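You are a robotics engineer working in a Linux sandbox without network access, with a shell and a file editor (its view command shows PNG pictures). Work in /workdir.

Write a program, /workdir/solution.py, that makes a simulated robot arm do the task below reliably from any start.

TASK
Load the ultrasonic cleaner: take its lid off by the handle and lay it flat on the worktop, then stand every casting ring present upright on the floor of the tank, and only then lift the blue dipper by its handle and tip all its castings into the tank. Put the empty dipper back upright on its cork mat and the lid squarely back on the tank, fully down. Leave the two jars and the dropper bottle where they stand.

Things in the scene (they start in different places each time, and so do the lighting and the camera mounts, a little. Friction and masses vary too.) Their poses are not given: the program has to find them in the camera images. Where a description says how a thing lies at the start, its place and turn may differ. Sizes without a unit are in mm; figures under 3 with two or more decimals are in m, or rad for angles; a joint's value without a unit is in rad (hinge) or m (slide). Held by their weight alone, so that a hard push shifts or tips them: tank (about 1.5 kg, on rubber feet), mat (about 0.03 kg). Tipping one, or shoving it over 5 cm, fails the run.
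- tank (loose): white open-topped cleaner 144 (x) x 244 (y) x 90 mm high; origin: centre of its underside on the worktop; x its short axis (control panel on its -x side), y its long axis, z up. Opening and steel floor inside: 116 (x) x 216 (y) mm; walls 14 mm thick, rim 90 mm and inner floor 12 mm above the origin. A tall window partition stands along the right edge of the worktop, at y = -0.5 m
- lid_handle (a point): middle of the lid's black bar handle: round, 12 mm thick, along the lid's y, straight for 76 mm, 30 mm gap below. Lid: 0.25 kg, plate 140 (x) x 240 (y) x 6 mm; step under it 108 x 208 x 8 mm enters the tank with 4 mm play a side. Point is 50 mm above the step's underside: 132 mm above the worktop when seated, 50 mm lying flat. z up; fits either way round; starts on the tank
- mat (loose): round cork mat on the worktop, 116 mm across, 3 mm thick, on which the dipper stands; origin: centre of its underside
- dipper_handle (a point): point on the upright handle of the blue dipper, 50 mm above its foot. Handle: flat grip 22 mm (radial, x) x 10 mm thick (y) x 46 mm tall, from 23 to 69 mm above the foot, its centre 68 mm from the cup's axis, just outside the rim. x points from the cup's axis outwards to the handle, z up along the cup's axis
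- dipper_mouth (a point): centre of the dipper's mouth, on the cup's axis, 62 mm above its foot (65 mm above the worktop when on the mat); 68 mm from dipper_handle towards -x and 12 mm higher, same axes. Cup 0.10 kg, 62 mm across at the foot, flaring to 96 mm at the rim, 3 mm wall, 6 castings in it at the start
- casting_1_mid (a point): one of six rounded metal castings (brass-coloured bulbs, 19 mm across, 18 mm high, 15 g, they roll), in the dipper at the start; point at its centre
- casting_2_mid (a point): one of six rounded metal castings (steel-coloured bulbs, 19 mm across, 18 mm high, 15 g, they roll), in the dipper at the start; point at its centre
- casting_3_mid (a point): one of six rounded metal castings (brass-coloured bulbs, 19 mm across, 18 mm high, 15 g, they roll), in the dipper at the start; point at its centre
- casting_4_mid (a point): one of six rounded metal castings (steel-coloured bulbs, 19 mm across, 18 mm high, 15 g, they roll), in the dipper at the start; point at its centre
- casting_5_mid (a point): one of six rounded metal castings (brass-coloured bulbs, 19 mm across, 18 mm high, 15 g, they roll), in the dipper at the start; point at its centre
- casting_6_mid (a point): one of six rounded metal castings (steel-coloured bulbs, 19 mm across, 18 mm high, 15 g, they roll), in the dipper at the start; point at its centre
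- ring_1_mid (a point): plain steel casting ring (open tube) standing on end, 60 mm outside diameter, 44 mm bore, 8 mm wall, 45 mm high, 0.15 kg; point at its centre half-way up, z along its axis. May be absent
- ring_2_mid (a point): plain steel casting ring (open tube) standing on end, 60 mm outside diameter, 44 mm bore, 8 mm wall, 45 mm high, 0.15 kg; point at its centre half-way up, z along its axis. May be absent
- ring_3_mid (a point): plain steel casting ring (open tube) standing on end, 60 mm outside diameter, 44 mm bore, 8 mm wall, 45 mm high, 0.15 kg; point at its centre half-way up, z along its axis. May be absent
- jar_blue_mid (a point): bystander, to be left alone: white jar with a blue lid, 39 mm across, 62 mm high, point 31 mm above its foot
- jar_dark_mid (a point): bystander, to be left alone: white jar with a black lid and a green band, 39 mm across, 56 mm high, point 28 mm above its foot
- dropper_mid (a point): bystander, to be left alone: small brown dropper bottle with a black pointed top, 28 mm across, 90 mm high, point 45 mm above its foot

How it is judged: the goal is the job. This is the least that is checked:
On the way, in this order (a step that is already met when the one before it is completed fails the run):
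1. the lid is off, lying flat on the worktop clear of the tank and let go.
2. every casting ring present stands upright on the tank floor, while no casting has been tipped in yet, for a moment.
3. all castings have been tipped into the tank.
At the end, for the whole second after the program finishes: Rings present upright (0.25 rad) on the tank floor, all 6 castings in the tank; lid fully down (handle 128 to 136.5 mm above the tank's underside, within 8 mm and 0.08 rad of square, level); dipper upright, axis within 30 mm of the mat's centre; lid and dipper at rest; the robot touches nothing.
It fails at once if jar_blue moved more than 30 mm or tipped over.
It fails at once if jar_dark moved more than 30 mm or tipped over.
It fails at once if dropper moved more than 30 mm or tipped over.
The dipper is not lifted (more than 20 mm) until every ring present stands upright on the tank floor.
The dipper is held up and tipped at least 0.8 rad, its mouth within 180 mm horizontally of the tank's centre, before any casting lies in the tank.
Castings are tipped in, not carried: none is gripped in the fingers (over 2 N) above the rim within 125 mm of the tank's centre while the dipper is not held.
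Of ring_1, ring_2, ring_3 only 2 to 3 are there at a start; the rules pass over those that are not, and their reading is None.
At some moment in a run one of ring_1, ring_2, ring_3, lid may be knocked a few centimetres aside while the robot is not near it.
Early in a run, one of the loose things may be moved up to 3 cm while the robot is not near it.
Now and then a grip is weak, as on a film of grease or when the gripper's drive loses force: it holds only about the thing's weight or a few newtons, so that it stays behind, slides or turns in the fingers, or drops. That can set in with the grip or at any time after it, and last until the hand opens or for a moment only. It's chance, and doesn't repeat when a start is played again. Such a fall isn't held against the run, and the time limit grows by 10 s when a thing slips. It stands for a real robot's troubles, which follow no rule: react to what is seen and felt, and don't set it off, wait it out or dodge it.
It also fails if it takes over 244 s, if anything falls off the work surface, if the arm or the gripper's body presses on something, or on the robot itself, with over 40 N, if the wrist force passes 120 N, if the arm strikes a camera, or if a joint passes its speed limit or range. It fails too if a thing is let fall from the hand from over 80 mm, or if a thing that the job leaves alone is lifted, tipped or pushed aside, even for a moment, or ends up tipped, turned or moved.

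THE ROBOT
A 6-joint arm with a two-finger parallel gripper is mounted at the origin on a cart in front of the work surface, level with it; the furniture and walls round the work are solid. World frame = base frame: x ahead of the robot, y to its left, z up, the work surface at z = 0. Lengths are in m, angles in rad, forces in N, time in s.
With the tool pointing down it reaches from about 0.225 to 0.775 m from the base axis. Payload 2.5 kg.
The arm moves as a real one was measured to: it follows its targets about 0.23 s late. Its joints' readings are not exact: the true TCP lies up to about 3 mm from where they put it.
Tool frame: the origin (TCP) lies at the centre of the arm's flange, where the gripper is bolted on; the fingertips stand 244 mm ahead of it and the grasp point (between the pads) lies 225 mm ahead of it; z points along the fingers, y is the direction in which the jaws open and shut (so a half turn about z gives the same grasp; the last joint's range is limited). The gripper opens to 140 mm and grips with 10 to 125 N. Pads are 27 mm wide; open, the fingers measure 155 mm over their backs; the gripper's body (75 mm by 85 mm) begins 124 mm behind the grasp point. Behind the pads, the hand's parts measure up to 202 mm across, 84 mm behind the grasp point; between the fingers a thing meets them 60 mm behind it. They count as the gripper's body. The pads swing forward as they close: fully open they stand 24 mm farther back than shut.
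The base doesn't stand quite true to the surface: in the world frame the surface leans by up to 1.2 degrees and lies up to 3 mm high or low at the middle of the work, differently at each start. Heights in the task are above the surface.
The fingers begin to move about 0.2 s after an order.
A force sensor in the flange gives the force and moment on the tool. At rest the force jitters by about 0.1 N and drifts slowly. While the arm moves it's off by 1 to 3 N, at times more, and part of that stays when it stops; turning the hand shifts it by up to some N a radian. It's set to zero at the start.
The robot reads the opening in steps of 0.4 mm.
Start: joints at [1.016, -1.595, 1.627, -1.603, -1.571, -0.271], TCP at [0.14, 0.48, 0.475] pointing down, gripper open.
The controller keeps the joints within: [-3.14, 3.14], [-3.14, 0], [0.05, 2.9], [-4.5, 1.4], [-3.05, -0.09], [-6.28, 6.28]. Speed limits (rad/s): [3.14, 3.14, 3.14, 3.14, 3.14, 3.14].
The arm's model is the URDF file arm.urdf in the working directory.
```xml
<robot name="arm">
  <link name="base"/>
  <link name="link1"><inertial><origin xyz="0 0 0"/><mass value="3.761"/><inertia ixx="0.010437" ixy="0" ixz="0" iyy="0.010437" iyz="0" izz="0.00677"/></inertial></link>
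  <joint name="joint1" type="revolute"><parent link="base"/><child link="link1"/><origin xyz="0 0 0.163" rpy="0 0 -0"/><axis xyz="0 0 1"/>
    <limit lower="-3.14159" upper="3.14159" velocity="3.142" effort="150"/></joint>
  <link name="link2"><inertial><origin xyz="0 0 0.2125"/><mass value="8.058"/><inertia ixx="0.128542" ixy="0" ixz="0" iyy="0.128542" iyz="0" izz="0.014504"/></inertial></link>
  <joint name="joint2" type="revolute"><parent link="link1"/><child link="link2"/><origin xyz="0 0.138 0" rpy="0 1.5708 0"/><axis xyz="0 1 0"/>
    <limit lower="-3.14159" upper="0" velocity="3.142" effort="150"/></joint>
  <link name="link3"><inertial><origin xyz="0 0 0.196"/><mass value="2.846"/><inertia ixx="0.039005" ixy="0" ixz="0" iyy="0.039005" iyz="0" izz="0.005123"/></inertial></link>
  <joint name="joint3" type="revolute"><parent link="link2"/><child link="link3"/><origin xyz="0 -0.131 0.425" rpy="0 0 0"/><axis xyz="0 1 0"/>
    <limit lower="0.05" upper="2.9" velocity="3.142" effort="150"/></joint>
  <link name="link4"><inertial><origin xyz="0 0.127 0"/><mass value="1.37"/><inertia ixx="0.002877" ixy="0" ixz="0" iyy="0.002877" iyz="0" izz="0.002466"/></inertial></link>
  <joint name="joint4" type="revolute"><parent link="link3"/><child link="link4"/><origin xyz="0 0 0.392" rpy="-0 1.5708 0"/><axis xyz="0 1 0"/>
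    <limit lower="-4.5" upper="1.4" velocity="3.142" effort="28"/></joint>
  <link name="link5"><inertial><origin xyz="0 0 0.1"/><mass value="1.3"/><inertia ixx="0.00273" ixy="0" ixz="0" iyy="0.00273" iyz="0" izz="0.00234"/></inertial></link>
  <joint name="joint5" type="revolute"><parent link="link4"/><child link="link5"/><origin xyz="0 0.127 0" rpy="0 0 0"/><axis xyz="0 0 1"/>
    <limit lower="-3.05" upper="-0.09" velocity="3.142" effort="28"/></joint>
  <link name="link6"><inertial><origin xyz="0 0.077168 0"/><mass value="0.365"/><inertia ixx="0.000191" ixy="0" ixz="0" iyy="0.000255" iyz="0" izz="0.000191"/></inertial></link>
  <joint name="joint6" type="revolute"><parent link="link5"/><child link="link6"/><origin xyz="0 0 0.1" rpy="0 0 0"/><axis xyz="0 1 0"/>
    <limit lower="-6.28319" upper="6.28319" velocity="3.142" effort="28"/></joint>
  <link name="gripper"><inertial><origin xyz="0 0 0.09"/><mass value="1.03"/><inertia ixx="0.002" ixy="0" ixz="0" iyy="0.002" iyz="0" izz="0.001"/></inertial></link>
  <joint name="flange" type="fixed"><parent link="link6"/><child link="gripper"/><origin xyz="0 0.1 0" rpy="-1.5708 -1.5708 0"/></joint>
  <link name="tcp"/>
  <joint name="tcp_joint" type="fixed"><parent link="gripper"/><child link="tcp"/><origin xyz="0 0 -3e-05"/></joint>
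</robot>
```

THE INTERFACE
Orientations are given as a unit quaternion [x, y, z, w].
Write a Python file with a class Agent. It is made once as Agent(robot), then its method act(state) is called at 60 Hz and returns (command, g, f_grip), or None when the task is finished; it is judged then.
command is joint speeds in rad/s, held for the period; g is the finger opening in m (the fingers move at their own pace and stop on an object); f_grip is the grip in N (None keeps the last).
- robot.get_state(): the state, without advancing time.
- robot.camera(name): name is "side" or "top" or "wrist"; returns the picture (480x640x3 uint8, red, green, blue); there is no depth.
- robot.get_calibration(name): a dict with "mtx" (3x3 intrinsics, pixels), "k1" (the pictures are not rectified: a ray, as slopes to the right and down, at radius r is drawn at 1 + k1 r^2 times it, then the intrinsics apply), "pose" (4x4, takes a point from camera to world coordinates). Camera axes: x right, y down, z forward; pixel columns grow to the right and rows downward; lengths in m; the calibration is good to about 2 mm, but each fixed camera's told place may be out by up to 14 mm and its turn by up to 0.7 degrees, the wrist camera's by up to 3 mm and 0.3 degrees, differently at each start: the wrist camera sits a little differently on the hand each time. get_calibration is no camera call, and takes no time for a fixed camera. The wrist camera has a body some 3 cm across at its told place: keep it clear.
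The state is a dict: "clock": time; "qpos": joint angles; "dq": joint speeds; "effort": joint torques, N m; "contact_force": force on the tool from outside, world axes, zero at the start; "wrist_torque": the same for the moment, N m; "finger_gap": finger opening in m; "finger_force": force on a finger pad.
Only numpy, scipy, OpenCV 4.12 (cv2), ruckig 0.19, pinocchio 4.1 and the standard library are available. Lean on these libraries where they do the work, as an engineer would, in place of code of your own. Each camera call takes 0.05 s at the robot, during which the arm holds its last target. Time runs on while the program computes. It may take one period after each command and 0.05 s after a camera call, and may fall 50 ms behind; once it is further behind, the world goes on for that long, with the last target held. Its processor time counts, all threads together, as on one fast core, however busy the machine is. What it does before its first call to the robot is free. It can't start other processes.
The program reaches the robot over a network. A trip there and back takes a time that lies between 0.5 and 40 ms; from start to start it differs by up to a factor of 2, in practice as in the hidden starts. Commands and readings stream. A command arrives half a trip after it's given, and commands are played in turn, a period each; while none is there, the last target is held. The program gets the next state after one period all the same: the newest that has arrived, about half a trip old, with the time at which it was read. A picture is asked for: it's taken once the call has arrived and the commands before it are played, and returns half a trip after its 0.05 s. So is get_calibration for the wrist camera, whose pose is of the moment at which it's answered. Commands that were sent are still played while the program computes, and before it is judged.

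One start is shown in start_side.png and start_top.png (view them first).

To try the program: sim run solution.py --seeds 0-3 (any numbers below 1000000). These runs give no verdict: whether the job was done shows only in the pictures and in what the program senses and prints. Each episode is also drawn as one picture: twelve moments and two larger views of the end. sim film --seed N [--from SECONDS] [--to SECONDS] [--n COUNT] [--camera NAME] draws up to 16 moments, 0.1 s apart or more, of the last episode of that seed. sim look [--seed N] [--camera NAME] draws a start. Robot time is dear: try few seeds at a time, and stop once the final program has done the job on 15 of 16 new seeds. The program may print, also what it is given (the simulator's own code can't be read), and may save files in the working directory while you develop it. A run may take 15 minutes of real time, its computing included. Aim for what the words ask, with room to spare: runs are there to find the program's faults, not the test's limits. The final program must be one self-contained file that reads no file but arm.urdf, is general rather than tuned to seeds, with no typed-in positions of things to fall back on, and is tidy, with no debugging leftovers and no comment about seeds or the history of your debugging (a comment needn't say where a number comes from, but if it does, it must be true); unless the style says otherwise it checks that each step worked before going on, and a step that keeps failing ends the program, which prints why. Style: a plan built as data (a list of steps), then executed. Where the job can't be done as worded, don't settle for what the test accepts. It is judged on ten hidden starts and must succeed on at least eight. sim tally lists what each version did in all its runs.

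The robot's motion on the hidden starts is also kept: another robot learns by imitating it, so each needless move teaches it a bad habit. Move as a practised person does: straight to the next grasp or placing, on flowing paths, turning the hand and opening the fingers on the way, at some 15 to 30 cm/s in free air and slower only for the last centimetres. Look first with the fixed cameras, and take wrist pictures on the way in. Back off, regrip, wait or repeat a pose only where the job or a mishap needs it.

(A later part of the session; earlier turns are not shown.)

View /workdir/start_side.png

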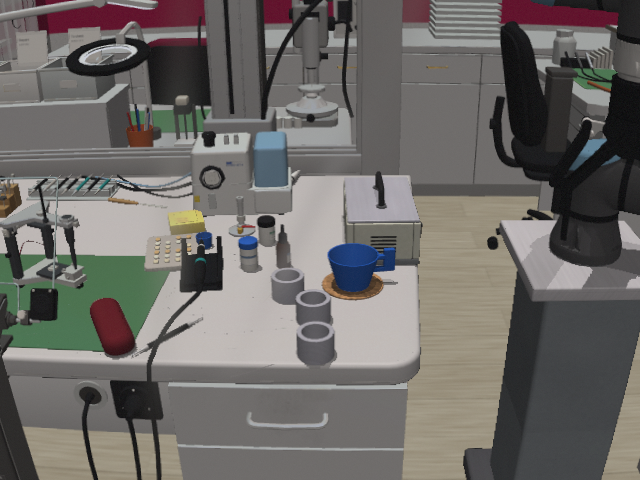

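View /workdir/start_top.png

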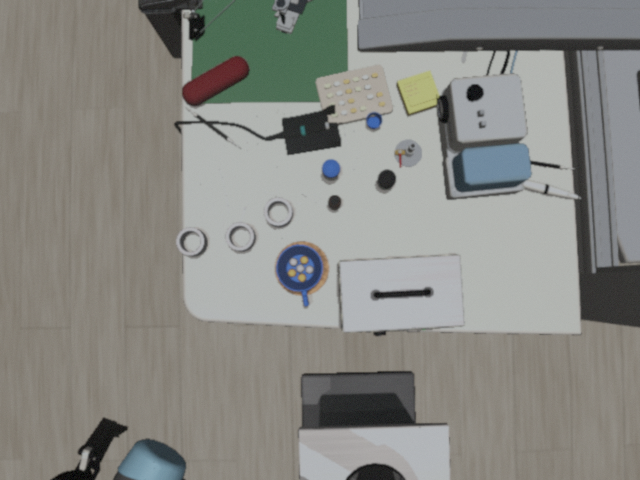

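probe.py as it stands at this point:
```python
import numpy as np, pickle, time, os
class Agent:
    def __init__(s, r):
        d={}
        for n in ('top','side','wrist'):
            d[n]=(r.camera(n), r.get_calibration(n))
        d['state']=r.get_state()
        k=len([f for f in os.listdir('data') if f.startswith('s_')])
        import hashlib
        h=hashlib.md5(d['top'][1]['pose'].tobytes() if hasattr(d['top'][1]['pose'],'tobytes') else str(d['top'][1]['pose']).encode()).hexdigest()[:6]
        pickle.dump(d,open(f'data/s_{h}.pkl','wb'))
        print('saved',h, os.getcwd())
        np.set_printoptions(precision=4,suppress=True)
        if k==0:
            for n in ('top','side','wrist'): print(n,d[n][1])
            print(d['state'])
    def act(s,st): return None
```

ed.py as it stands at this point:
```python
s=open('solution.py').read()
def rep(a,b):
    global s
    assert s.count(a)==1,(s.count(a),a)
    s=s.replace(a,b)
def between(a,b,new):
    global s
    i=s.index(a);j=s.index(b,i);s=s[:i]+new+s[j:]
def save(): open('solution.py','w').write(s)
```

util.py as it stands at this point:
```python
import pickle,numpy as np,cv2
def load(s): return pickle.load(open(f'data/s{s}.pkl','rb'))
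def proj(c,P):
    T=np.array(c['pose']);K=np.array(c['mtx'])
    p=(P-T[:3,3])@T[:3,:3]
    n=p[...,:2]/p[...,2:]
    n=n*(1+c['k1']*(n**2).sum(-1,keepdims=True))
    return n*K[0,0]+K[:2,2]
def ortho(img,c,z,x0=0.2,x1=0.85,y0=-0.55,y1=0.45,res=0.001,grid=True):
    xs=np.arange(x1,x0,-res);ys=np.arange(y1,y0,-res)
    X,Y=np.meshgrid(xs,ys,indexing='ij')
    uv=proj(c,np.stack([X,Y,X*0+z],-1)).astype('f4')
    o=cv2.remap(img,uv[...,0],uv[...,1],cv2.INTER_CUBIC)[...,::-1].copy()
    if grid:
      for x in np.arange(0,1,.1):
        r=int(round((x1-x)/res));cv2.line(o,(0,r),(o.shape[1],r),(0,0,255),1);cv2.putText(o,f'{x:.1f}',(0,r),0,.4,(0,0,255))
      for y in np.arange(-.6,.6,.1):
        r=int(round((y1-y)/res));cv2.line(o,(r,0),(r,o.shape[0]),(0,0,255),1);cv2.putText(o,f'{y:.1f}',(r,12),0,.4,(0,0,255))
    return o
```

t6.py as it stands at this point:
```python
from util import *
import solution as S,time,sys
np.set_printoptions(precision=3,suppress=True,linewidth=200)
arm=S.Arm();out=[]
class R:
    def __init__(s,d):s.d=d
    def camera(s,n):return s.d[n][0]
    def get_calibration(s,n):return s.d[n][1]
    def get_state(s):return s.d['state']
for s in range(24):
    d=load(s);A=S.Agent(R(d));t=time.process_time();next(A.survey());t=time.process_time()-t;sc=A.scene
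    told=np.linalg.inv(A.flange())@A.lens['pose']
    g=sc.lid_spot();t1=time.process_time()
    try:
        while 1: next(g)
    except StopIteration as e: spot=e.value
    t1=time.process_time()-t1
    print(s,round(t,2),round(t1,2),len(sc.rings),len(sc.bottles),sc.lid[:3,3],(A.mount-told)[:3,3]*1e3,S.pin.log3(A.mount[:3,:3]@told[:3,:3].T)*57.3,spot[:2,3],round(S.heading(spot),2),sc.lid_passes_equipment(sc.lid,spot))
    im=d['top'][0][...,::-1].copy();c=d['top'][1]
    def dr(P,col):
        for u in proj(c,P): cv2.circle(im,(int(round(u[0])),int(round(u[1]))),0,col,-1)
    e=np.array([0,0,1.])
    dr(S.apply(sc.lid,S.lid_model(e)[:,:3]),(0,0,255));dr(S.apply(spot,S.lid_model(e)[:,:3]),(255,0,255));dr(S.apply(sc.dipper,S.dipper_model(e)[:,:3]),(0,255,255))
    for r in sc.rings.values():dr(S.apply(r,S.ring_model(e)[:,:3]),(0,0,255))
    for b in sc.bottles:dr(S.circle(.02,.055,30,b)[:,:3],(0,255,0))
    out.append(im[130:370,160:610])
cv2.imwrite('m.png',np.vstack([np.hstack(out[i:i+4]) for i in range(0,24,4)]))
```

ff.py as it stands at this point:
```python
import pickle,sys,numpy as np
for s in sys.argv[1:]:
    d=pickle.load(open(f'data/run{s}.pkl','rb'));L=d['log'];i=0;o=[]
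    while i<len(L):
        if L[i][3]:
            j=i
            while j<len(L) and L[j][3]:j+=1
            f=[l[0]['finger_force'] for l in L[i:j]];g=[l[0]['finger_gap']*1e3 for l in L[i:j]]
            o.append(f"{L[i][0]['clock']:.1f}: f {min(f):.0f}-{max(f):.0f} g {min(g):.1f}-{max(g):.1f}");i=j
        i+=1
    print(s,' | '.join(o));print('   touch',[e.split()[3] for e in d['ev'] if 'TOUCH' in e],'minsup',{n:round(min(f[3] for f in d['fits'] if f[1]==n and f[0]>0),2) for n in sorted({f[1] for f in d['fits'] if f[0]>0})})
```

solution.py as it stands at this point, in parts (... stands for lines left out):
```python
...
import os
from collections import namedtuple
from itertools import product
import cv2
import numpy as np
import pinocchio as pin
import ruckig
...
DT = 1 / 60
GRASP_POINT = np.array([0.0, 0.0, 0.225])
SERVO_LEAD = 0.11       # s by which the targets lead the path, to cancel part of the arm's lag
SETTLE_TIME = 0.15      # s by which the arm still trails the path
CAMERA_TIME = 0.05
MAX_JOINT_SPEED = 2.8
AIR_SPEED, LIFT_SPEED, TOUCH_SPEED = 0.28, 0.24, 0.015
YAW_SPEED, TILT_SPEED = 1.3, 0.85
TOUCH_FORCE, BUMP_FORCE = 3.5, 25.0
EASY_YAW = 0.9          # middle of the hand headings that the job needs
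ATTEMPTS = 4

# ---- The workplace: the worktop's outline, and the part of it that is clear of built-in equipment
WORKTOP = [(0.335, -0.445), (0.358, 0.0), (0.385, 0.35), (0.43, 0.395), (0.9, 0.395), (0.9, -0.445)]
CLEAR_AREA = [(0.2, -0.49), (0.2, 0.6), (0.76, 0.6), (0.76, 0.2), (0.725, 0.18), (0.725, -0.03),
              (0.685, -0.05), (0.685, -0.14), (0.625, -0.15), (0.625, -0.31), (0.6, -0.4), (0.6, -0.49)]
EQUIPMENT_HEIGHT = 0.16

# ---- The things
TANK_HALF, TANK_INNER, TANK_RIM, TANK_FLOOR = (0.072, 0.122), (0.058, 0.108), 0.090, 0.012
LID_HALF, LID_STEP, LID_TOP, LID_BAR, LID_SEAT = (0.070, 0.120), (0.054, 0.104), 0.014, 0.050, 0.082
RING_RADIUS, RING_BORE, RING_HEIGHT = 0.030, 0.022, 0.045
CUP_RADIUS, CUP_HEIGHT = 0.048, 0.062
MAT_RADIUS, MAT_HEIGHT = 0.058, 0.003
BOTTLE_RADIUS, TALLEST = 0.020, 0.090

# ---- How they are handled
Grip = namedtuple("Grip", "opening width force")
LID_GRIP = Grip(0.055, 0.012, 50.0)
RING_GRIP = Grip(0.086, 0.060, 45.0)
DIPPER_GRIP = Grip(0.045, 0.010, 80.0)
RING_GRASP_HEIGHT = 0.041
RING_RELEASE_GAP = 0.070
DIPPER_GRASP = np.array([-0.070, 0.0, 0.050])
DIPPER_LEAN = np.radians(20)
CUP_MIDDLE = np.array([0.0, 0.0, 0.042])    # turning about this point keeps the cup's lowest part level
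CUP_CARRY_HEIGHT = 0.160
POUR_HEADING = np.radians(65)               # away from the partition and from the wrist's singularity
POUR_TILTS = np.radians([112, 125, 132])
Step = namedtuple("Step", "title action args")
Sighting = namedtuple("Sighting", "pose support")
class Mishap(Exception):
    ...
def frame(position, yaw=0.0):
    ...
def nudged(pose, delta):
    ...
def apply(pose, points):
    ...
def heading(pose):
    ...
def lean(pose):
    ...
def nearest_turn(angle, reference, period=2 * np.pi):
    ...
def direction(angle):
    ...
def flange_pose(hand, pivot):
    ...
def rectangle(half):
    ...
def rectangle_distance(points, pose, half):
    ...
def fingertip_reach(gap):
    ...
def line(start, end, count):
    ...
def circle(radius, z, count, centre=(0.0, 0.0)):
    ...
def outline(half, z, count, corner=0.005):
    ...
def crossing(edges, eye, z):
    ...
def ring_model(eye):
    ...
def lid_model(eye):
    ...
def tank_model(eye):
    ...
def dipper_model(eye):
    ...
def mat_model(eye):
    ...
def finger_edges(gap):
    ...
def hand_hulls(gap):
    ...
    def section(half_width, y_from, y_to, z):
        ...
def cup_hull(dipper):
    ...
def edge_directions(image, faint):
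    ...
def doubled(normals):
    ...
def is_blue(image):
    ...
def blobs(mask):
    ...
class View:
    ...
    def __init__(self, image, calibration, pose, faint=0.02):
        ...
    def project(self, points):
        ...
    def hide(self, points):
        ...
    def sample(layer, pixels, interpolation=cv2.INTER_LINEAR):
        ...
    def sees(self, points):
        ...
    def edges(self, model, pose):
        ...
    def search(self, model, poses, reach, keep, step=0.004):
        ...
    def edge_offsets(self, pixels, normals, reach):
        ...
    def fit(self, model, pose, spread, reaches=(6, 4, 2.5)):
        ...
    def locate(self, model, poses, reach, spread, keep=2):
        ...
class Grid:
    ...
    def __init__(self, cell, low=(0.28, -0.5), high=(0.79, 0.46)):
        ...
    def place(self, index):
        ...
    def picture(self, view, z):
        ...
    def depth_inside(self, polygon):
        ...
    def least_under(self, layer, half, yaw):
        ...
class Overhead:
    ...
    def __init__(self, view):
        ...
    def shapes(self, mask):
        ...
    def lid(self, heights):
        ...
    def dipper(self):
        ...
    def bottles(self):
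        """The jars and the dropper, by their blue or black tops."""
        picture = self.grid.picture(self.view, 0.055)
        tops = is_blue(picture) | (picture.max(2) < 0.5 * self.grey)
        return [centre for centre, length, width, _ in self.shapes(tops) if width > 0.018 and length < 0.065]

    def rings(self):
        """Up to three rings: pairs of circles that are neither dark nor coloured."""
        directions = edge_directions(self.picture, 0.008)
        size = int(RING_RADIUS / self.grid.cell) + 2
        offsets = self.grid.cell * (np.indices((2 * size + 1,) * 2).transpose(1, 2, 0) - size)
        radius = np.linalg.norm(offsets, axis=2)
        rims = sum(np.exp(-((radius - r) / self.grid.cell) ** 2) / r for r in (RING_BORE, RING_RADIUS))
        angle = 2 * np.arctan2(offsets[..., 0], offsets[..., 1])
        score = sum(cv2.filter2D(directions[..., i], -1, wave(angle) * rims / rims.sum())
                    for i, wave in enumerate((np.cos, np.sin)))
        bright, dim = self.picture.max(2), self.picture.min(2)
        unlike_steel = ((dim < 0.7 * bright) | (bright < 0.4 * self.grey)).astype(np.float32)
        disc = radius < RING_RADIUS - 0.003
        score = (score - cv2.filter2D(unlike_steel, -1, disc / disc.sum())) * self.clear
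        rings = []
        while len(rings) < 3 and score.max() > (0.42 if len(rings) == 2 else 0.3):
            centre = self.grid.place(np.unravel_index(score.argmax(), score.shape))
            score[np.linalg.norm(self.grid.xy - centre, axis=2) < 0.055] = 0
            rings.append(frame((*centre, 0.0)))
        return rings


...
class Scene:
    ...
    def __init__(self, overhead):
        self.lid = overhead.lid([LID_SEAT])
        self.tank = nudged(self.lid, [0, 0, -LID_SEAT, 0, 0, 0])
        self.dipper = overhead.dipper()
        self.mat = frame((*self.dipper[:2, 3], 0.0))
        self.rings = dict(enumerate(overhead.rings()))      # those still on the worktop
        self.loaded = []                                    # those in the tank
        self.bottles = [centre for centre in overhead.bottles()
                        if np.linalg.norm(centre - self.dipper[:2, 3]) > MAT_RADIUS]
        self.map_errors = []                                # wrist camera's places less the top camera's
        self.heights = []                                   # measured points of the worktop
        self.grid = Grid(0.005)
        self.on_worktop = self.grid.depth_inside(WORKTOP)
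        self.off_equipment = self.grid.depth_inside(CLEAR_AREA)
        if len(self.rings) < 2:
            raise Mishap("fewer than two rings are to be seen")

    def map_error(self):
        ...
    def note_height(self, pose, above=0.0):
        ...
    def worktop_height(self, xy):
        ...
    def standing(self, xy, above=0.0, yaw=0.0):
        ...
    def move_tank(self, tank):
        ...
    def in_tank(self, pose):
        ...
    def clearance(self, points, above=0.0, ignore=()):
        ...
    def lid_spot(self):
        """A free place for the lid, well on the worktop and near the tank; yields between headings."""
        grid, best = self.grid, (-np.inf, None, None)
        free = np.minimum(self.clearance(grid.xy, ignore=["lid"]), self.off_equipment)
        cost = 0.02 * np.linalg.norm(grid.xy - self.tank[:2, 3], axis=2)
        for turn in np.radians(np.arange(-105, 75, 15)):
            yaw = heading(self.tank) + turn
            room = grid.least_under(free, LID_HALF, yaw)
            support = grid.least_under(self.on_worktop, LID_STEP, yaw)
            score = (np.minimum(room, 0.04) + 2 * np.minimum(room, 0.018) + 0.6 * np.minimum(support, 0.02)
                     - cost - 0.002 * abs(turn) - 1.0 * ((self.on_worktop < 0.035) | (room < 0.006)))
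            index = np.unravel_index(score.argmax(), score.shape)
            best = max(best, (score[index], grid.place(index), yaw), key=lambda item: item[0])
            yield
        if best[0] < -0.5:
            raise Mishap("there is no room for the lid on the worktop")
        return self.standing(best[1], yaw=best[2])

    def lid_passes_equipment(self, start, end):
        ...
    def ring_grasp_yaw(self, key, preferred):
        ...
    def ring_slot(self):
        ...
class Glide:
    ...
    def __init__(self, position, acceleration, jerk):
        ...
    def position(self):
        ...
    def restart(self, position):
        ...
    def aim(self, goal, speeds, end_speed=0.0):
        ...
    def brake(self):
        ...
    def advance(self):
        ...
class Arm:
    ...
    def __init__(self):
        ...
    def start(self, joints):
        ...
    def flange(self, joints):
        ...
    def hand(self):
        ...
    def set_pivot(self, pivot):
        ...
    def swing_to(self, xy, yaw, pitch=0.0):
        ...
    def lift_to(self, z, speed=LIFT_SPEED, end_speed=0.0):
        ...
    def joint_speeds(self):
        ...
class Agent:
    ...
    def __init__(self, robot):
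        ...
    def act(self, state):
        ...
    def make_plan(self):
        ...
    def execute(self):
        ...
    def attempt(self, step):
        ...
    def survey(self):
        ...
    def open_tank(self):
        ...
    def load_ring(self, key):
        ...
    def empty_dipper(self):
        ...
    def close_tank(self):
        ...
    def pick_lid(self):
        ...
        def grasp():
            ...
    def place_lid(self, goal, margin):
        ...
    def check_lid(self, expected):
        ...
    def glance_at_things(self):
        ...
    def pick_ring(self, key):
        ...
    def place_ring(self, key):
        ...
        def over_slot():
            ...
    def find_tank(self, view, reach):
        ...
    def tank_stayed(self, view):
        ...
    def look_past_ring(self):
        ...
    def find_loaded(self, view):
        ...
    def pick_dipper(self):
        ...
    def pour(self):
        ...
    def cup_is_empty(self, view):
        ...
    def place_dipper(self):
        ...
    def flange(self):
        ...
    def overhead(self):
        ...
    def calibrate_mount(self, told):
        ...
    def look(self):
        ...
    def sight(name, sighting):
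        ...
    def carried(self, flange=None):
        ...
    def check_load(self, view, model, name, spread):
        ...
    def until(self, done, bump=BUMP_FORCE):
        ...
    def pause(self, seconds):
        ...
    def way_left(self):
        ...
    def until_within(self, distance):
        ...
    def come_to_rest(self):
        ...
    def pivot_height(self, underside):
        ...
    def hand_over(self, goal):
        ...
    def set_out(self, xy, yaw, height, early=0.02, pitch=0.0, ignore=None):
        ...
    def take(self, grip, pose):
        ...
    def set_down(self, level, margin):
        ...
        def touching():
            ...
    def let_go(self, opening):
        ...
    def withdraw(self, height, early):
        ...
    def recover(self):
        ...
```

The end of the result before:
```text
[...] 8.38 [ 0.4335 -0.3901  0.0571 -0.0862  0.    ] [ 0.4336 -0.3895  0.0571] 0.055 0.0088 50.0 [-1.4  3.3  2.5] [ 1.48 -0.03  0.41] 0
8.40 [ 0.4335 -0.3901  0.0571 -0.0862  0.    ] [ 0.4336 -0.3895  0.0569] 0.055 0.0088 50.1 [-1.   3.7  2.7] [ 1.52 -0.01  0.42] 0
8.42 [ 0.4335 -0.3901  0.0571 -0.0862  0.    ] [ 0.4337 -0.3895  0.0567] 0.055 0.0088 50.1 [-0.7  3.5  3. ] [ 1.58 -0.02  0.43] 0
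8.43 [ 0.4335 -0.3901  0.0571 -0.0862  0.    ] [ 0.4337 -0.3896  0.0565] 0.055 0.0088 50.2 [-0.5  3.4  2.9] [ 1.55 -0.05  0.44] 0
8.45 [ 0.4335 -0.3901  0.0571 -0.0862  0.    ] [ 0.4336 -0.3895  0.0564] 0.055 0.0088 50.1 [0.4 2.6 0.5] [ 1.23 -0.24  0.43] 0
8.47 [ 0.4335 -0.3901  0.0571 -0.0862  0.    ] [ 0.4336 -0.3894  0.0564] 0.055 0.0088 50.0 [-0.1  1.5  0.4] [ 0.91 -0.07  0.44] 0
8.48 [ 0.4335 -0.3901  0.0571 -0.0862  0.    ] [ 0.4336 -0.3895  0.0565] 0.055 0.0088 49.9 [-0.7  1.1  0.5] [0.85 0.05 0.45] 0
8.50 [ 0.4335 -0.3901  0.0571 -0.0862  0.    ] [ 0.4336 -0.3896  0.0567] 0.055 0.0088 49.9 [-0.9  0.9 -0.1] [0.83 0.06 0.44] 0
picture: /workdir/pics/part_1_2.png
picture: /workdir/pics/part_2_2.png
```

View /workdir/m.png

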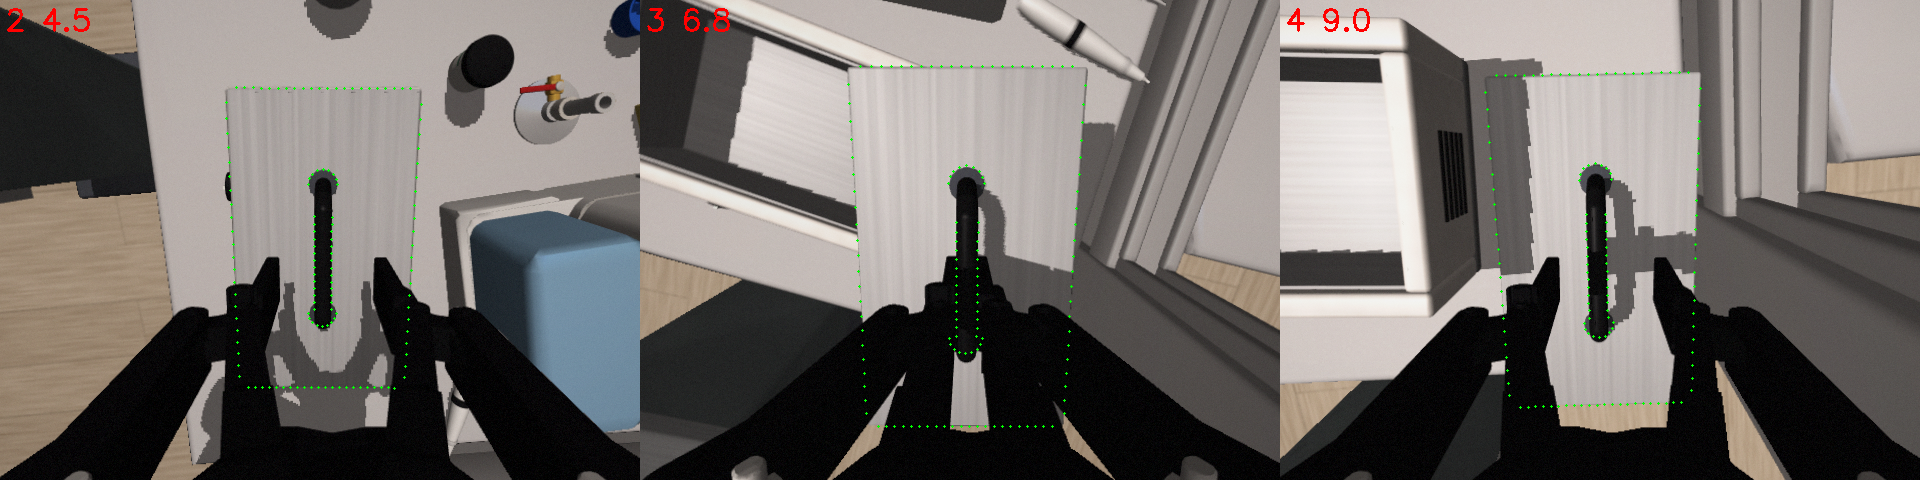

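```bash
cd /workdir; sim run probe.py --seeds 24-47 > probe.log; grep -E "^seed|saved" probe.log | paste - - | awk '{gsub(":","",$2); print "mv data/s_"$7".pkl data/s"$2".pkl"}' | sh
python - <<'E'
from ed import *
rep("[(0.2, -0.49), (0.2, 0.6)","[(0.2, PARTITION), (0.2, 0.6)")
rep("(0.6, -0.49)]","(0.6, PARTITION)]")
rep("WORKTOP = [","PARTITION = -0.458      # y of the face of its posts\nWORKTOP = [")
rep("self.grid = Grid(0.005)","self.grid = Grid(0.004)")
rep("self.off_equipment = self.grid.depth_inside(CLEAR_AREA)","self.off_equipment = np.minimum(self.grid.depth_inside(CLEAR_AREA), self.grid.xy[..., 1] - PARTITION)")
between("        for turn in np.radians(np.arange(-105","            index =",'''        for turn in np.radians(np.arange(-110, 70, 10)):
            yaw = heading(self.tank) + turn
            room = grid.least_under(free, LID_HALF, yaw)
            support = grid.least_under(self.on_worktop, LID_STEP, yaw)
            score = (np.minimum(room, 0.04) + 4 * np.minimum(room, 0.014) + 0.5 * np.minimum(support, 0.018)
                     - cost - 0.002 * abs(turn) - 1.0 * ((self.on_worktop < 0.035) | (room < 0.002)))
''')
rep("cost = 0.02 * np.linalg.norm(grid.xy - self.tank[:2, 3], axis=2)","cost = 0.03 * np.linalg.norm(grid.xy - self.tank[:2, 3], axis=2) + (np.linalg.norm(grid.xy, axis=2) > REACH)")
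rep("ATTEMPTS = 4","REACH = 0.76\nATTEMPTS = 4")
rep("BOTTLE_RADIUS, TALLEST = 0.020","BOTTLE_RADIUS, TALLEST = 0.024")
save()
E
python - <<'E'
s=open('t6.py').read()
s=s.replace("for s in range(24):","for s in map(int,sys.argv[1:]):")
i=s.index("    print(s,");j=s.index("\n",i)
s=s[:i]+"""    pts=S.apply(spot,S.outline(S.LID_HALF,0,40,0)[:,:3])[:,:2];F=lambda A,p:min(cv2.pointPolygonTest(np.float32(A),tuple(q),True) for q in p)
    print(s,len(sc.rings),len(sc.bottles),sc.lid[:2,3],spot[:2,3],round(S.heading(spot),2),'room %.0f eq %.0f step %.0f'%(1e3*sc.clearance(pts,ignore=['lid']).min(),1e3*F(S.CLEAR_AREA,pts),1e3*F(S.WORKTOP,S.apply(spot,S.outline(S.LID_STEP,0,9,0)[:,:3])[:,:2])),round(t1,2))"""+s[j:]
s=s.replace("range(0,24,4)","range(0,len(out)-3,4)").replace("im[130:370","im[120:370")
open('t6.py','w').write(s)
E
OMP_NUM_THREADS=1 python t6.py $(seq 0 47) >t6.log; cat t6.log;  OMP_NUM_THREADS=1 python t6.py 2 14 17 23 $(seq 24 47) >/dev/null
```

View /workdir/m.png

```text
0 2 3 [ 0.514 -0.091] [ 0.452 -0.32 ] -1.69 room 43 eq 37 step 3 0.17
1 3 3 [0.539 0.085] [ 0.428 -0.264] 0.11 room 43 eq 67 step 16 0.17
2 2 3 [ 0.52  -0.178] [0.4  0.08] 0.25 room 19 eq 103 step -45 0.17
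3 3 3 [ 0.459 -0.092] [ 0.444 -0.324] -1.58 room 40 eq 37 step -3 0.17
4 2 3 [ 0.446 -0.051] [ 0.456 -0.288] -1.67 room 43 eq 39 step 6 0.17
5 3 3 [ 0.438 -0.064] [ 0.452 -0.3  ] -1.63 room 43 eq 38 step 5 0.17
6 3 3 [ 0.427 -0.095] [ 0.444 -0.328] -1.59 room 41 eq 38 step -3 0.17
7 3 3 [ 0.424 -0.001] [ 0.424 -0.288] -0.05 room 45 eq 47 step 27 0.17
8 2 3 [ 0.461 -0.115] [ 0.456 -0.348] -1.67 room 29 eq 28 step 10 0.17
9 3 3 [0.549 0.003] [ 0.484 -0.288] 0.07 room 44 eq 38 step 50 0.17
10 3 3 [ 0.525 -0.081] [ 0.448 -0.312] -1.66 room 45 eq 40 step 0 0.17
11 2 3 [ 0.41  -0.102] [ 0.452 -0.34 ] -1.68 room 40 eq 33 step 5 0.17
12 3 3 [0.499 0.045] [ 0.488 -0.244] 0.09 room 44 eq 43 step 76 0.17
13 2 3 [ 0.494 -0.054] [ 0.452 -0.288] -1.63 room 44 eq 41 step 4 0.17
14 3 3 [ 0.505 -0.16 ] [0.472 0.064] -1.65 room 16 eq 105 step 5 0.17
15 3 3 [ 0.439 -0.093] [ 0.448 -0.328] -1.67 room 41 eq 38 step 1 0.17
16 2 3 [ 0.483 -0.121] [ 0.448 -0.348] -1.61 room 36 eq 34 step 3 0.17
17 2 3 [ 0.504 -0.186] [0.424 0.332] -0.21 room 27 eq 131 step -58 0.17
18 2 3 [ 0.465 -0.148] [ 0.464 -0.36 ] -1.67 room 19 eq 17 step 18 0.17
19 2 4 [ 0.444 -0.046] [ 0.456 -0.284] -1.67 room 44 eq 40 step 6 0.17
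20 2 3 [ 0.464 -0.068] [ 0.448 -0.304] -1.56 room 44 eq 38 step -1 0.17
21 2 3 [0.483 0.037] [ 0.44  -0.244] -0.1 room 42 eq 88 step 36 0.17
22 3 3 [ 0.562 -0.002] [ 0.488 -0.288] 0.03 room 42 eq 38 step 52 0.17
23 2 3 [ 0.514 -0.169] [ 0.476 -0.368] -1.68 room 10 eq 7 step 13 0.17
24 3 2 [0.533 0.006] [ 0.492 -0.28 ] -0.0 room 44 eq 38 step 61 0.17
25 3 3 [ 0.477 -0.208] [0.424 0.032] -1.42 room 42 eq 95 step -49 0.17
26 3 3 [0.405 0.071] [ 0.448 -0.212] 0.03 room 42 eq 96 step 40 0.17
27 2 3 [ 0.521 -0.031] [ 0.46  -0.264] -1.61 room 43 eq 39 step 11 0.17
28 3 3 [0.533 0.041] [ 0.492 -0.24 ] -0.1 room 42 eq 53 step 88 0.17
29 2 3 [0.528 0.051] [ 0.504 -0.232] -0.04 room 42 eq 43 step 103 0.17
30 2 3 [ 0.457 -0.05 ] [ 0.452 -0.284] -1.55 room 42 eq 39 step 1 0.17
31 2 3 [ 0.464 -0.028] [ 0.416 -0.304] -0.01 room 35 eq 33 step 16 0.17
32 3 3 [ 0.5   -0.149] [ 0.464 -0.356] -1.7 room 18 eq 18 step 17 0.17
33 2 3 [ 0.423 -0.074] [ 0.448 -0.312] -1.64 room 44 eq 39 step 1 0.17
34 3 3 [ 0.453 -0.169] [ 0.468 -0.372] -1.52 room 12 eq 9 step 14 0.17
35 3 3 [ 0.447 -0.131] [ 0.46 -0.36] -1.63 room 24 eq 21 step 16 0.17
36 3 3 [0.526 0.017] [ 0.492 -0.268] -0.02 room 43 eq 43 step 72 0.17
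37 2 3 [0.469 0.03 ] [ 0.468 -0.256] 0.07 room 44 eq 61 step 58 0.17
38 3 4 [ 0.47  -0.074] [ 0.452 -0.32 ] -1.71 room 43 eq 37 step 3 0.17
39 3 3 [ 0.494 -0.066] [ 0.452 -0.3  ] -1.61 room 44 eq 37 step 5 0.17
40 2 3 [ 0.519 -0.028] [ 0.42  -0.296] -0.11 room 35 eq 35 step 18 0.18
41 3 4 [0.51  0.014] [ 0.48  -0.276] 0.08 room 45 eq 43 step 62 0.18
42 3 3 [ 0.425 -0.071] [ 0.448 -0.32 ] -1.7 room 41 eq 41 step -1 0.17
43 3 3 [ 0.484 -0.087] [ 0.448 -0.328] -1.65 room 40 eq 37 step 1 0.17
44 2 3 [ 0.442 -0.172] [0.44  0.116] -0.05 room 35 eq 165 step 16 0.17
45 3 3 [ 0.524 -0.132] [ 0.464 -0.356] -1.67 room 26 eq 20 step 18 0.17
46 3 3 [ 0.501 -0.049] [ 0.456 -0.292] -1.71 room 43 eq 40 step 5 0.17
47 2 4 [ 0.505 -0.132] [ 0.46  -0.352] -1.66 room 31 eq 24 step 14 0.17
```

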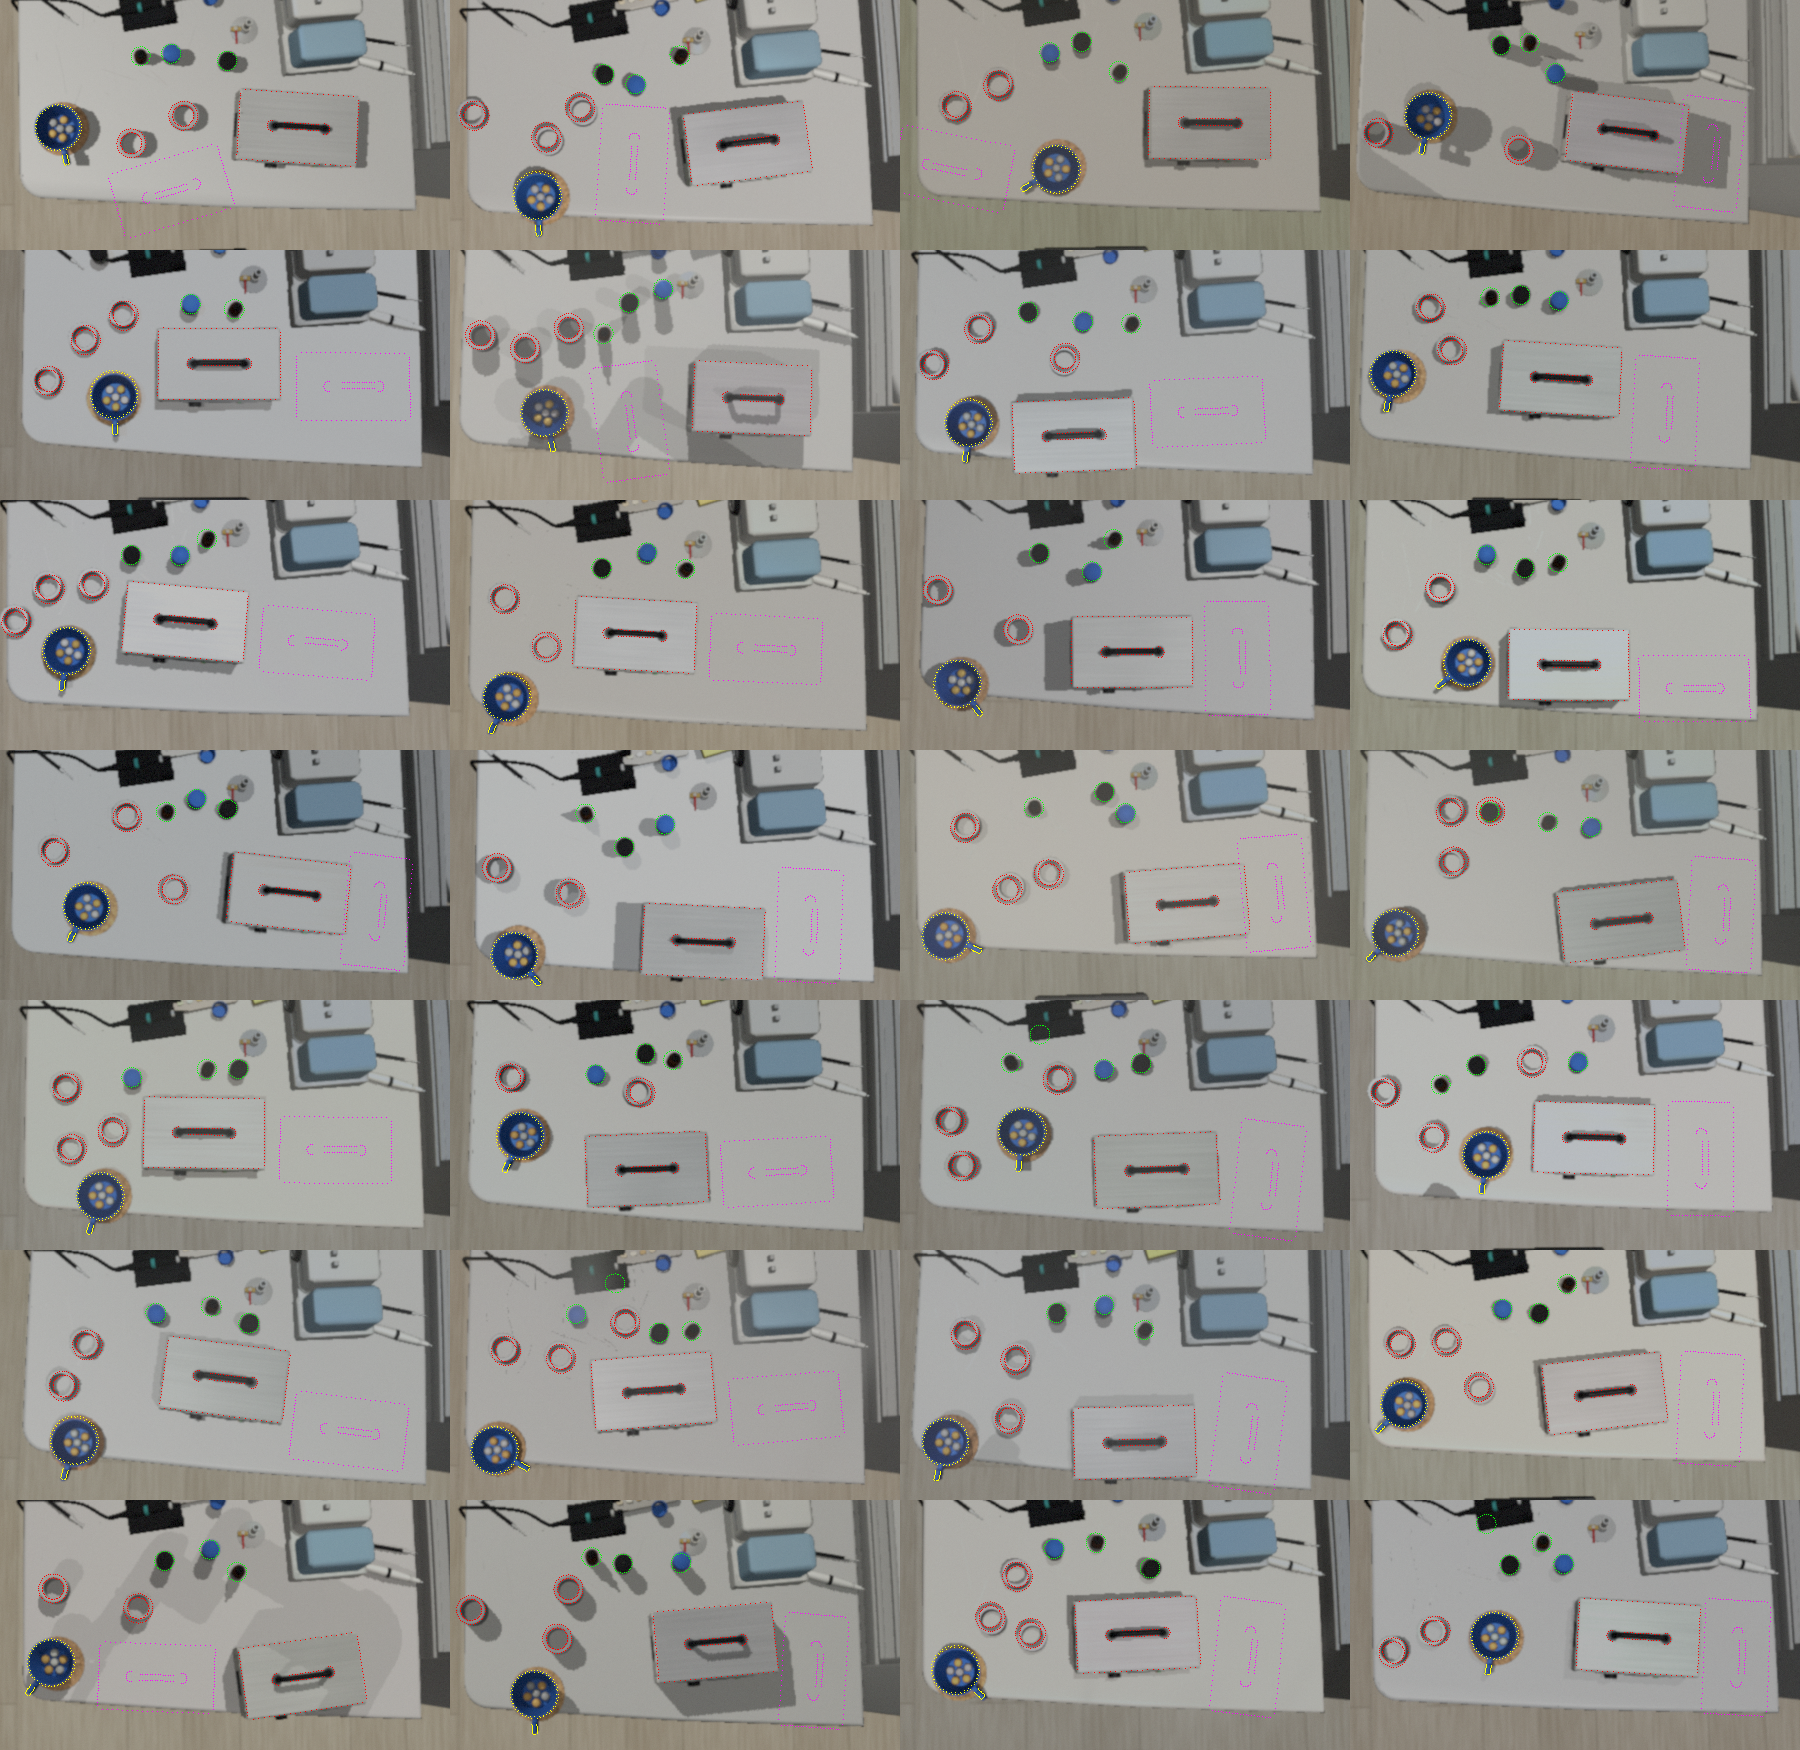

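```bash
cd /workdir; python - <<'E'
from ed import *
rep('''0.5 * np.minimum(support, 0.018)
''','''0.5 * np.minimum(support, 0.018)
                     + 1.5 * np.minimum(support, 0.0)
''')
between("        rims = sum(np.exp","        bright, dim","""        angle = 2 * np.arctan2(offsets[..., 0], offsets[..., 1])

        def roundness(rim):
            weight = np.exp(-((radius - rim) / self.grid.cell) ** 2)
            return sum(cv2.filter2D(directions[..., i], -1, wave(angle) * weight / weight.sum())
                       for i, wave in enumerate((np.cos, np.sin)))

        score = np.minimum(roundness(RING_BORE), roundness(RING_RADIUS))
""")
save()
E
cat > t8.py <<'E'
from util import *
import solution as S,inspect,textwrap
src=textwrap.dedent(inspect.getsource(S.Overhead.rings))
src=src[:src.index("    rings = []")]+"""    o=[]
    for i in range(5):
        centre = self.grid.place(np.unravel_index(score.argmax(), score.shape));o.append(round(float(score.max()),2))
        score[np.linalg.norm(self.grid.xy - centre, axis=2) < 0.055] = 0
    return o
"""
exec(src,S.__dict__)
for s in range(48):
    im,c=load(s)['top'];O=S.Overhead(S.View(im,c,c['pose'],.012));p=O.grid.picture(O.view,.055).max(2)
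    print(s,S.rings(O),[round(float(np.median(p[np.linalg.norm(O.grid.xy-b,axis=2)<.008])/O.grey),2) for b in O.bottles()])
E
python t8.py; OMP_NUM_THREADS=1 python t6.py 2 14 17 23 25 34 44 3
```

```text
0 [0.74, 0.72, 0.27, 0.25, 0.24] [0.92, 0.16, 0.18]
1 [0.8, 0.79, 0.75, 0.33, 0.3] [0.94, 0.14, 0.18]
2 [0.78, 0.78, 0.26, 0.24, 0.23] [0.16, 0.91, 0.13]
3 [0.76, 0.73, 0.67, 0.27, 0.26] [0.16, 0.97, 0.18]
4 [0.71, 0.66, 0.29, 0.27, 0.27] [0.14, 0.97, 0.17]
5 [0.79, 0.73, 0.65, 0.29, 0.26] [0.96, 0.17, 0.13]
6 [0.73, 0.7, 0.69, 0.3, 0.28] [0.38, 0.35, 0.98]
7 [0.77, 0.73, 0.66, 0.3, 0.26] [0.14, 0.95, 0.16]
8 [0.79, 0.77, 0.26, 0.25, 0.25] [0.94, 0.14, 0.18]
9 [0.73, 0.66, 0.62, 0.31, 0.26] [0.95, 0.11, 0.17]
10 [0.8, 0.79, 0.78, 0.28, 0.27] [0.35, 0.22, 0.92]
11 [0.72, 0.7, 0.27, 0.27, 0.26] [0.93, 0.17, 0.13]
12 [0.75, 0.74, 0.7, 0.33, 0.28] [0.14, 0.97, 0.17]
13 [0.72, 0.71, 0.26, 0.26, 0.26] [0.34, 0.33, 0.96]
14 [0.82, 0.8, 0.78, 0.29, 0.25] [0.91, 0.18, 0.16]
15 [0.76, 0.74, 0.71, 0.28, 0.25] [0.4, 0.37, 0.97]
16 [0.76, 0.69, 0.28, 0.27, 0.27] [0.94, 0.17, 0.12]
17 [0.76, 0.71, 0.3, 0.29, 0.27] [0.5, 0.36, 0.95, 0.35]
18 [0.77, 0.76, 0.31, 0.29, 0.27] [0.15, 0.92, 0.18]
19 [0.77, 0.76, 0.3, 0.26, 0.26] [0.25, 0.16, 0.93, 0.24]
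20 [0.73, 0.67, 0.34, 0.29, 0.29] [0.18, 0.16, 0.9]
21 [0.8, 0.79, 0.29, 0.25, 0.22] [0.49, 0.38, 0.31, 0.93]
22 [0.77, 0.77, 0.67, 0.27, 0.25] [0.94, 0.17, 0.14]
23 [0.73, 0.72, 0.35, 0.33, 0.24] [0.94, 0.17, 0.16]
24 [0.67, 0.64, 0.63, 0.35, 0.29] [0.12, 0.98]
25 [0.72, 0.7, 0.69, 0.44, 0.35] [0.38, 0.38, 1.0]
26 [0.8, 0.77, 0.7, 0.32, 0.32] [0.3, 0.93, 0.28]
27 [0.74, 0.69, 0.27, 0.26, 0.25] [0.92, 0.16, 0.11]
28 [0.69, 0.68, 0.67, 0.35, 0.29] [0.98, 0.17, 0.13]
29 [0.74, 0.72, 0.27, 0.24, 0.24] [0.17, 0.14, 0.9]
30 [0.72, 0.66, 0.3, 0.3, 0.28] [0.93, 0.29, 0.19]
31 [0.71, 0.63, 0.28, 0.26, 0.24] [0.16, 0.11, 0.95]
32 [0.78, 0.74, 0.7, 0.35, 0.26] [0.17, 0.13, 0.98]
33 [0.78, 0.75, 0.28, 0.27, 0.27] [0.17, 0.95, 0.13]
34 [0.77, 0.74, 0.73, 0.46, 0.26] [0.93, 0.41, 0.4]
35 [0.77, 0.74, 0.36, 0.27, 0.26] [0.91, 0.42, 0.41]
36 [0.74, 0.74, 0.7, 0.28, 0.27] [0.92, 0.33, 0.31]
37 [0.79, 0.69, 0.27, 0.24, 0.22] [0.94, 0.15, 0.16]
38 [0.76, 0.69, 0.66, 0.28, 0.26] [0.93, 0.31, 0.29, 0.28]
39 [0.77, 0.74, 0.66, 0.31, 0.26] [0.14, 0.17, 0.93]
40 [0.74, 0.73, 0.32, 0.27, 0.27] [0.31, 0.95, 0.28]
41 [0.73, 0.71, 0.71, 0.34, 0.26] [0.35, 0.34, 0.94, 0.42]
42 [0.72, 0.7, 0.69, 0.29, 0.25] [0.37, 0.37, 0.99]
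43 [0.82, 0.8, 0.78, 0.27, 0.26] [0.17, 0.93, 0.14]
44 [0.66, 0.64, 0.28, 0.26, 0.23] [0.12, 0.16, 0.88]
45 [0.8, 0.79, 0.62, 0.3, 0.28] [0.18, 0.9, 0.12]
46 [0.79, 0.79, 0.78, 0.29, 0.26] [0.16, 0.94, 0.16]
47 [0.76, 0.73, 0.25, 0.25, 0.25] [0.95, 0.16, 0.12, 0.14]
2 2 3 [ 0.52  -0.178] [ 0.456 -0.372] -1.67 room 7 eq 5 step 10 0.17
14 3 3 [ 0.505 -0.16 ] [0.472 0.064] -1.65 room 14 eq 105 step 5 0.16
17 2 3 [ 0.504 -0.186] [ 0.448 -0.38 ] -1.61 room 4 eq 4 step 5 0.17
23 2 3 [ 0.514 -0.169] [ 0.476 -0.368] -1.68 room 10 eq 7 step 13 0.17
25 3 3 [ 0.477 -0.208] [0.488 0.008] -1.77 room 11 eq 75 step 20 0.17
34 3 3 [ 0.453 -0.169] [ 0.468 -0.372] -1.52 room 12 eq 9 step 14 0.16
44 2 3 [ 0.442 -0.172] [0.44  0.116] -0.05 room 35 eq 165 step 16 0.17
3 3 3 [ 0.459 -0.092] [ 0.46  -0.332] -1.76 room 32 eq 30 step 9 0.17
```

```bash
cd /workdir; python - <<'E'
from ed import *
rep("(0.42 if len(rings) == 2 else 0.3)","(0.52 if len(rings) == 2 else 0.4)")
rep("picture.max(2) < 0.5 * self.grey","picture.max(2) < 0.52 * self.grey")
rep('''overhead.bottles()
                        if np.linalg.norm(centre - self.dipper[:2, 3]) > MAT_RADIUS]''','''overhead.bottles()
                        if np.linalg.norm(centre - self.dipper[:2, 3]) > MAT_RADIUS
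                        and all(np.linalg.norm(centre - ring[:2, 3]) > RING_RADIUS for ring in self.rings.values())]''')
rep("4 * np.minimum(room, 0.014)","7 * np.minimum(room, 0.012)")
rep("1.5 * np.minimum(support, 0.0)","np.minimum(support, 0.0)")
save()
E
OMP_NUM_THREADS=1 python t6.py 2 14 17 23 25 34 44 3
python - <<'E'
import pickle,numpy as np,cv2,solution as S,time
np.set_printoptions(precision=4,suppress=True,linewidth=200)
for s in (0,1,2,3,4,5,8):
  d=pickle.load(open(f'data/run{s}.pkl','rb'))
  for i,n,p,sup,u in d['fits']:
    if n=='lid_model' and (i<3 or i==len(d['pics'])-1 or i==len(d['pics'])-4):
      t,im,pose,g=d['pics'][i];v=S.View(im,d['lens'],pose);v.usable=u;o=[]
      for dz in (-.012,-.006,0,.006):
        ray=p[:3,3]-pose[:3,3];q=S.frame(p[:3,3]+ray/ray[2]*dz,S.heading(p))
        f=v.fit(S.lid_model,q,[.01,.01,.006,.015,.015,.1]);o.append(f"{f.pose[2,3]*1e3:.1f}/{f.support:.2f}")
      print(s,i,p[:3,3],round(sup,2),o)
E
```

```text
2 2 3 [ 0.52  -0.178] [ 0.452 -0.372] -1.67 room 8 eq 5 step 7 0.17
14 3 3 [ 0.505 -0.16 ] [0.472 0.064] -1.65 room 14 eq 105 step 5 0.17
17 2 3 [ 0.504 -0.186] [0.428 0.32 ] -0.38 room 13 eq 119 step -40 0.17
23 2 3 [ 0.514 -0.169] [ 0.476 -0.368] -1.68 room 10 eq 7 step 13 0.17
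25 3 3 [ 0.477 -0.208] [0.456 0.   ] -1.59 room 12 eq 94 step -9 0.17
34 3 3 [ 0.453 -0.169] [ 0.468 -0.372] -1.52 room 12 eq 9 step 14 0.18
44 2 3 [ 0.442 -0.172] [0.44  0.116] -0.05 room 35 eq 165 step 16 0.18
3 3 3 [ 0.459 -0.092] [ 0.46  -0.332] -1.76 room 32 eq 30 step 9 0.18
0 1 [ 0.5104 -0.0908  0.0853] 0.86 ['81.9/0.85', '82.7/0.90', '85.2/0.87', '88.6/0.64']
0 2 [ 0.5104 -0.0932  0.0816] 0.9 ['78.5/0.90', '78.5/0.90', '81.6/0.90', '81.6/0.90']
0 15 [ 0.4499 -0.3195 -0.0027] 0.94 ['-5.6/0.87', '-2.8/0.94', '-2.8/0.94', '-2.7/0.94']
0 18 [ 0.5093 -0.0904  0.0805] 0.87 ['78.2/0.82', '79.2/0.86', '80.1/0.88', '83.7/0.83']
1 1 [0.5486 0.0765 0.0831] 0.8 ['80.0/0.87', '80.0/0.75', '83.1/0.80', '86.8/0.70']
1 2 [0.5494 0.073  0.0812] 0.62 ['78.2/0.70', '81.0/0.63', '83.9/0.74', '83.9/0.74']
1 20 [ 0.436  -0.2601  0.0027] 0.89 ['1.6/0.89', '2.1/0.90', '1.9/0.90', '2.5/0.89']
1 23 [0.5495 0.0649 0.0807] 0.9 ['78.7/0.85', '80.0/0.91', '80.3/0.91', '84.5/0.75']
2 1 [ 0.5133 -0.1818  0.082 ] 0.81 ['79.4/0.80', '79.8/0.83', '81.8/0.82', '81.8/0.82']
2 2 [ 0.5124 -0.1841  0.0759] 0.86 ['74.3/0.84', '74.4/0.85', '75.9/0.86', '76.0/0.86']
3 1 [ 0.4601 -0.0801  0.0794] 0.81 ['73.3/0.84', '76.4/0.86', '78.9/0.78', '79.7/0.74']
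3 2 [ 0.4607 -0.082   0.0758] 0.89 ['73.1/0.90', '72.9/0.90', '75.8/0.89', '75.8/0.89']
3 18 [ 0.4302 -0.2736 -0.0101] 0.88 ['-11.3/0.88', '-11.2/0.88', '-9.0/0.91', '-8.7/0.91']
3 21 [ 0.4611 -0.0807  0.0726] 0.81 ['71.7/0.81', '71.7/0.80', '72.4/0.81', '74.9/0.89']
4 1 [ 0.4576 -0.0579  0.0861] 0.89 ['81.8/0.88', '84.5/0.86', '87.2/0.88', '88.1/0.89']
4 2 [ 0.4577 -0.0582  0.0868] 0.91 ['84.4/0.87', '84.7/0.88', '86.8/0.91', '86.9/0.91']
4 15 [ 0.4549 -0.2957  0.0052] 0.93 ['2.0/0.86', '5.1/0.93', '5.2/0.93', '5.3/0.93']
4 18 [ 0.4571 -0.0591  0.0865] 0.89 ['84.2/0.89', '84.4/0.89', '86.4/0.88', '86.5/0.93']
5 1 [ 0.4387 -0.0675  0.082 ] 0.75 ['75.5/0.91', '79.2/0.80', '83.8/0.82', '82.1/0.86']
5 2 [ 0.4398 -0.0671  0.0771] 0.81 ['74.9/0.87', '75.7/0.86', '76.2/0.86', '77.5/0.84']
8 1 [ 0.466  -0.1126  0.0801] 0.87 ['76.0/0.85', '77.7/0.86', '79.8/0.87', '86.5/0.84']
8 2 [ 0.4645 -0.1111  0.0803] 0.89 ['79.2/0.89', '79.4/0.88', '80.3/0.89', '82.6/0.89']
8 15 [ 0.4501 -0.3191 -0.002 ] 0.72 ['-3.6/0.69', '-2.0/0.72', '-1.9/0.72', '-0.8/0.67']
8 18 [ 0.4644 -0.1111  0.0805] 0.86 ['77.5/0.82', '77.5/0.82', '81.4/0.82', '84.0/0.83']
```

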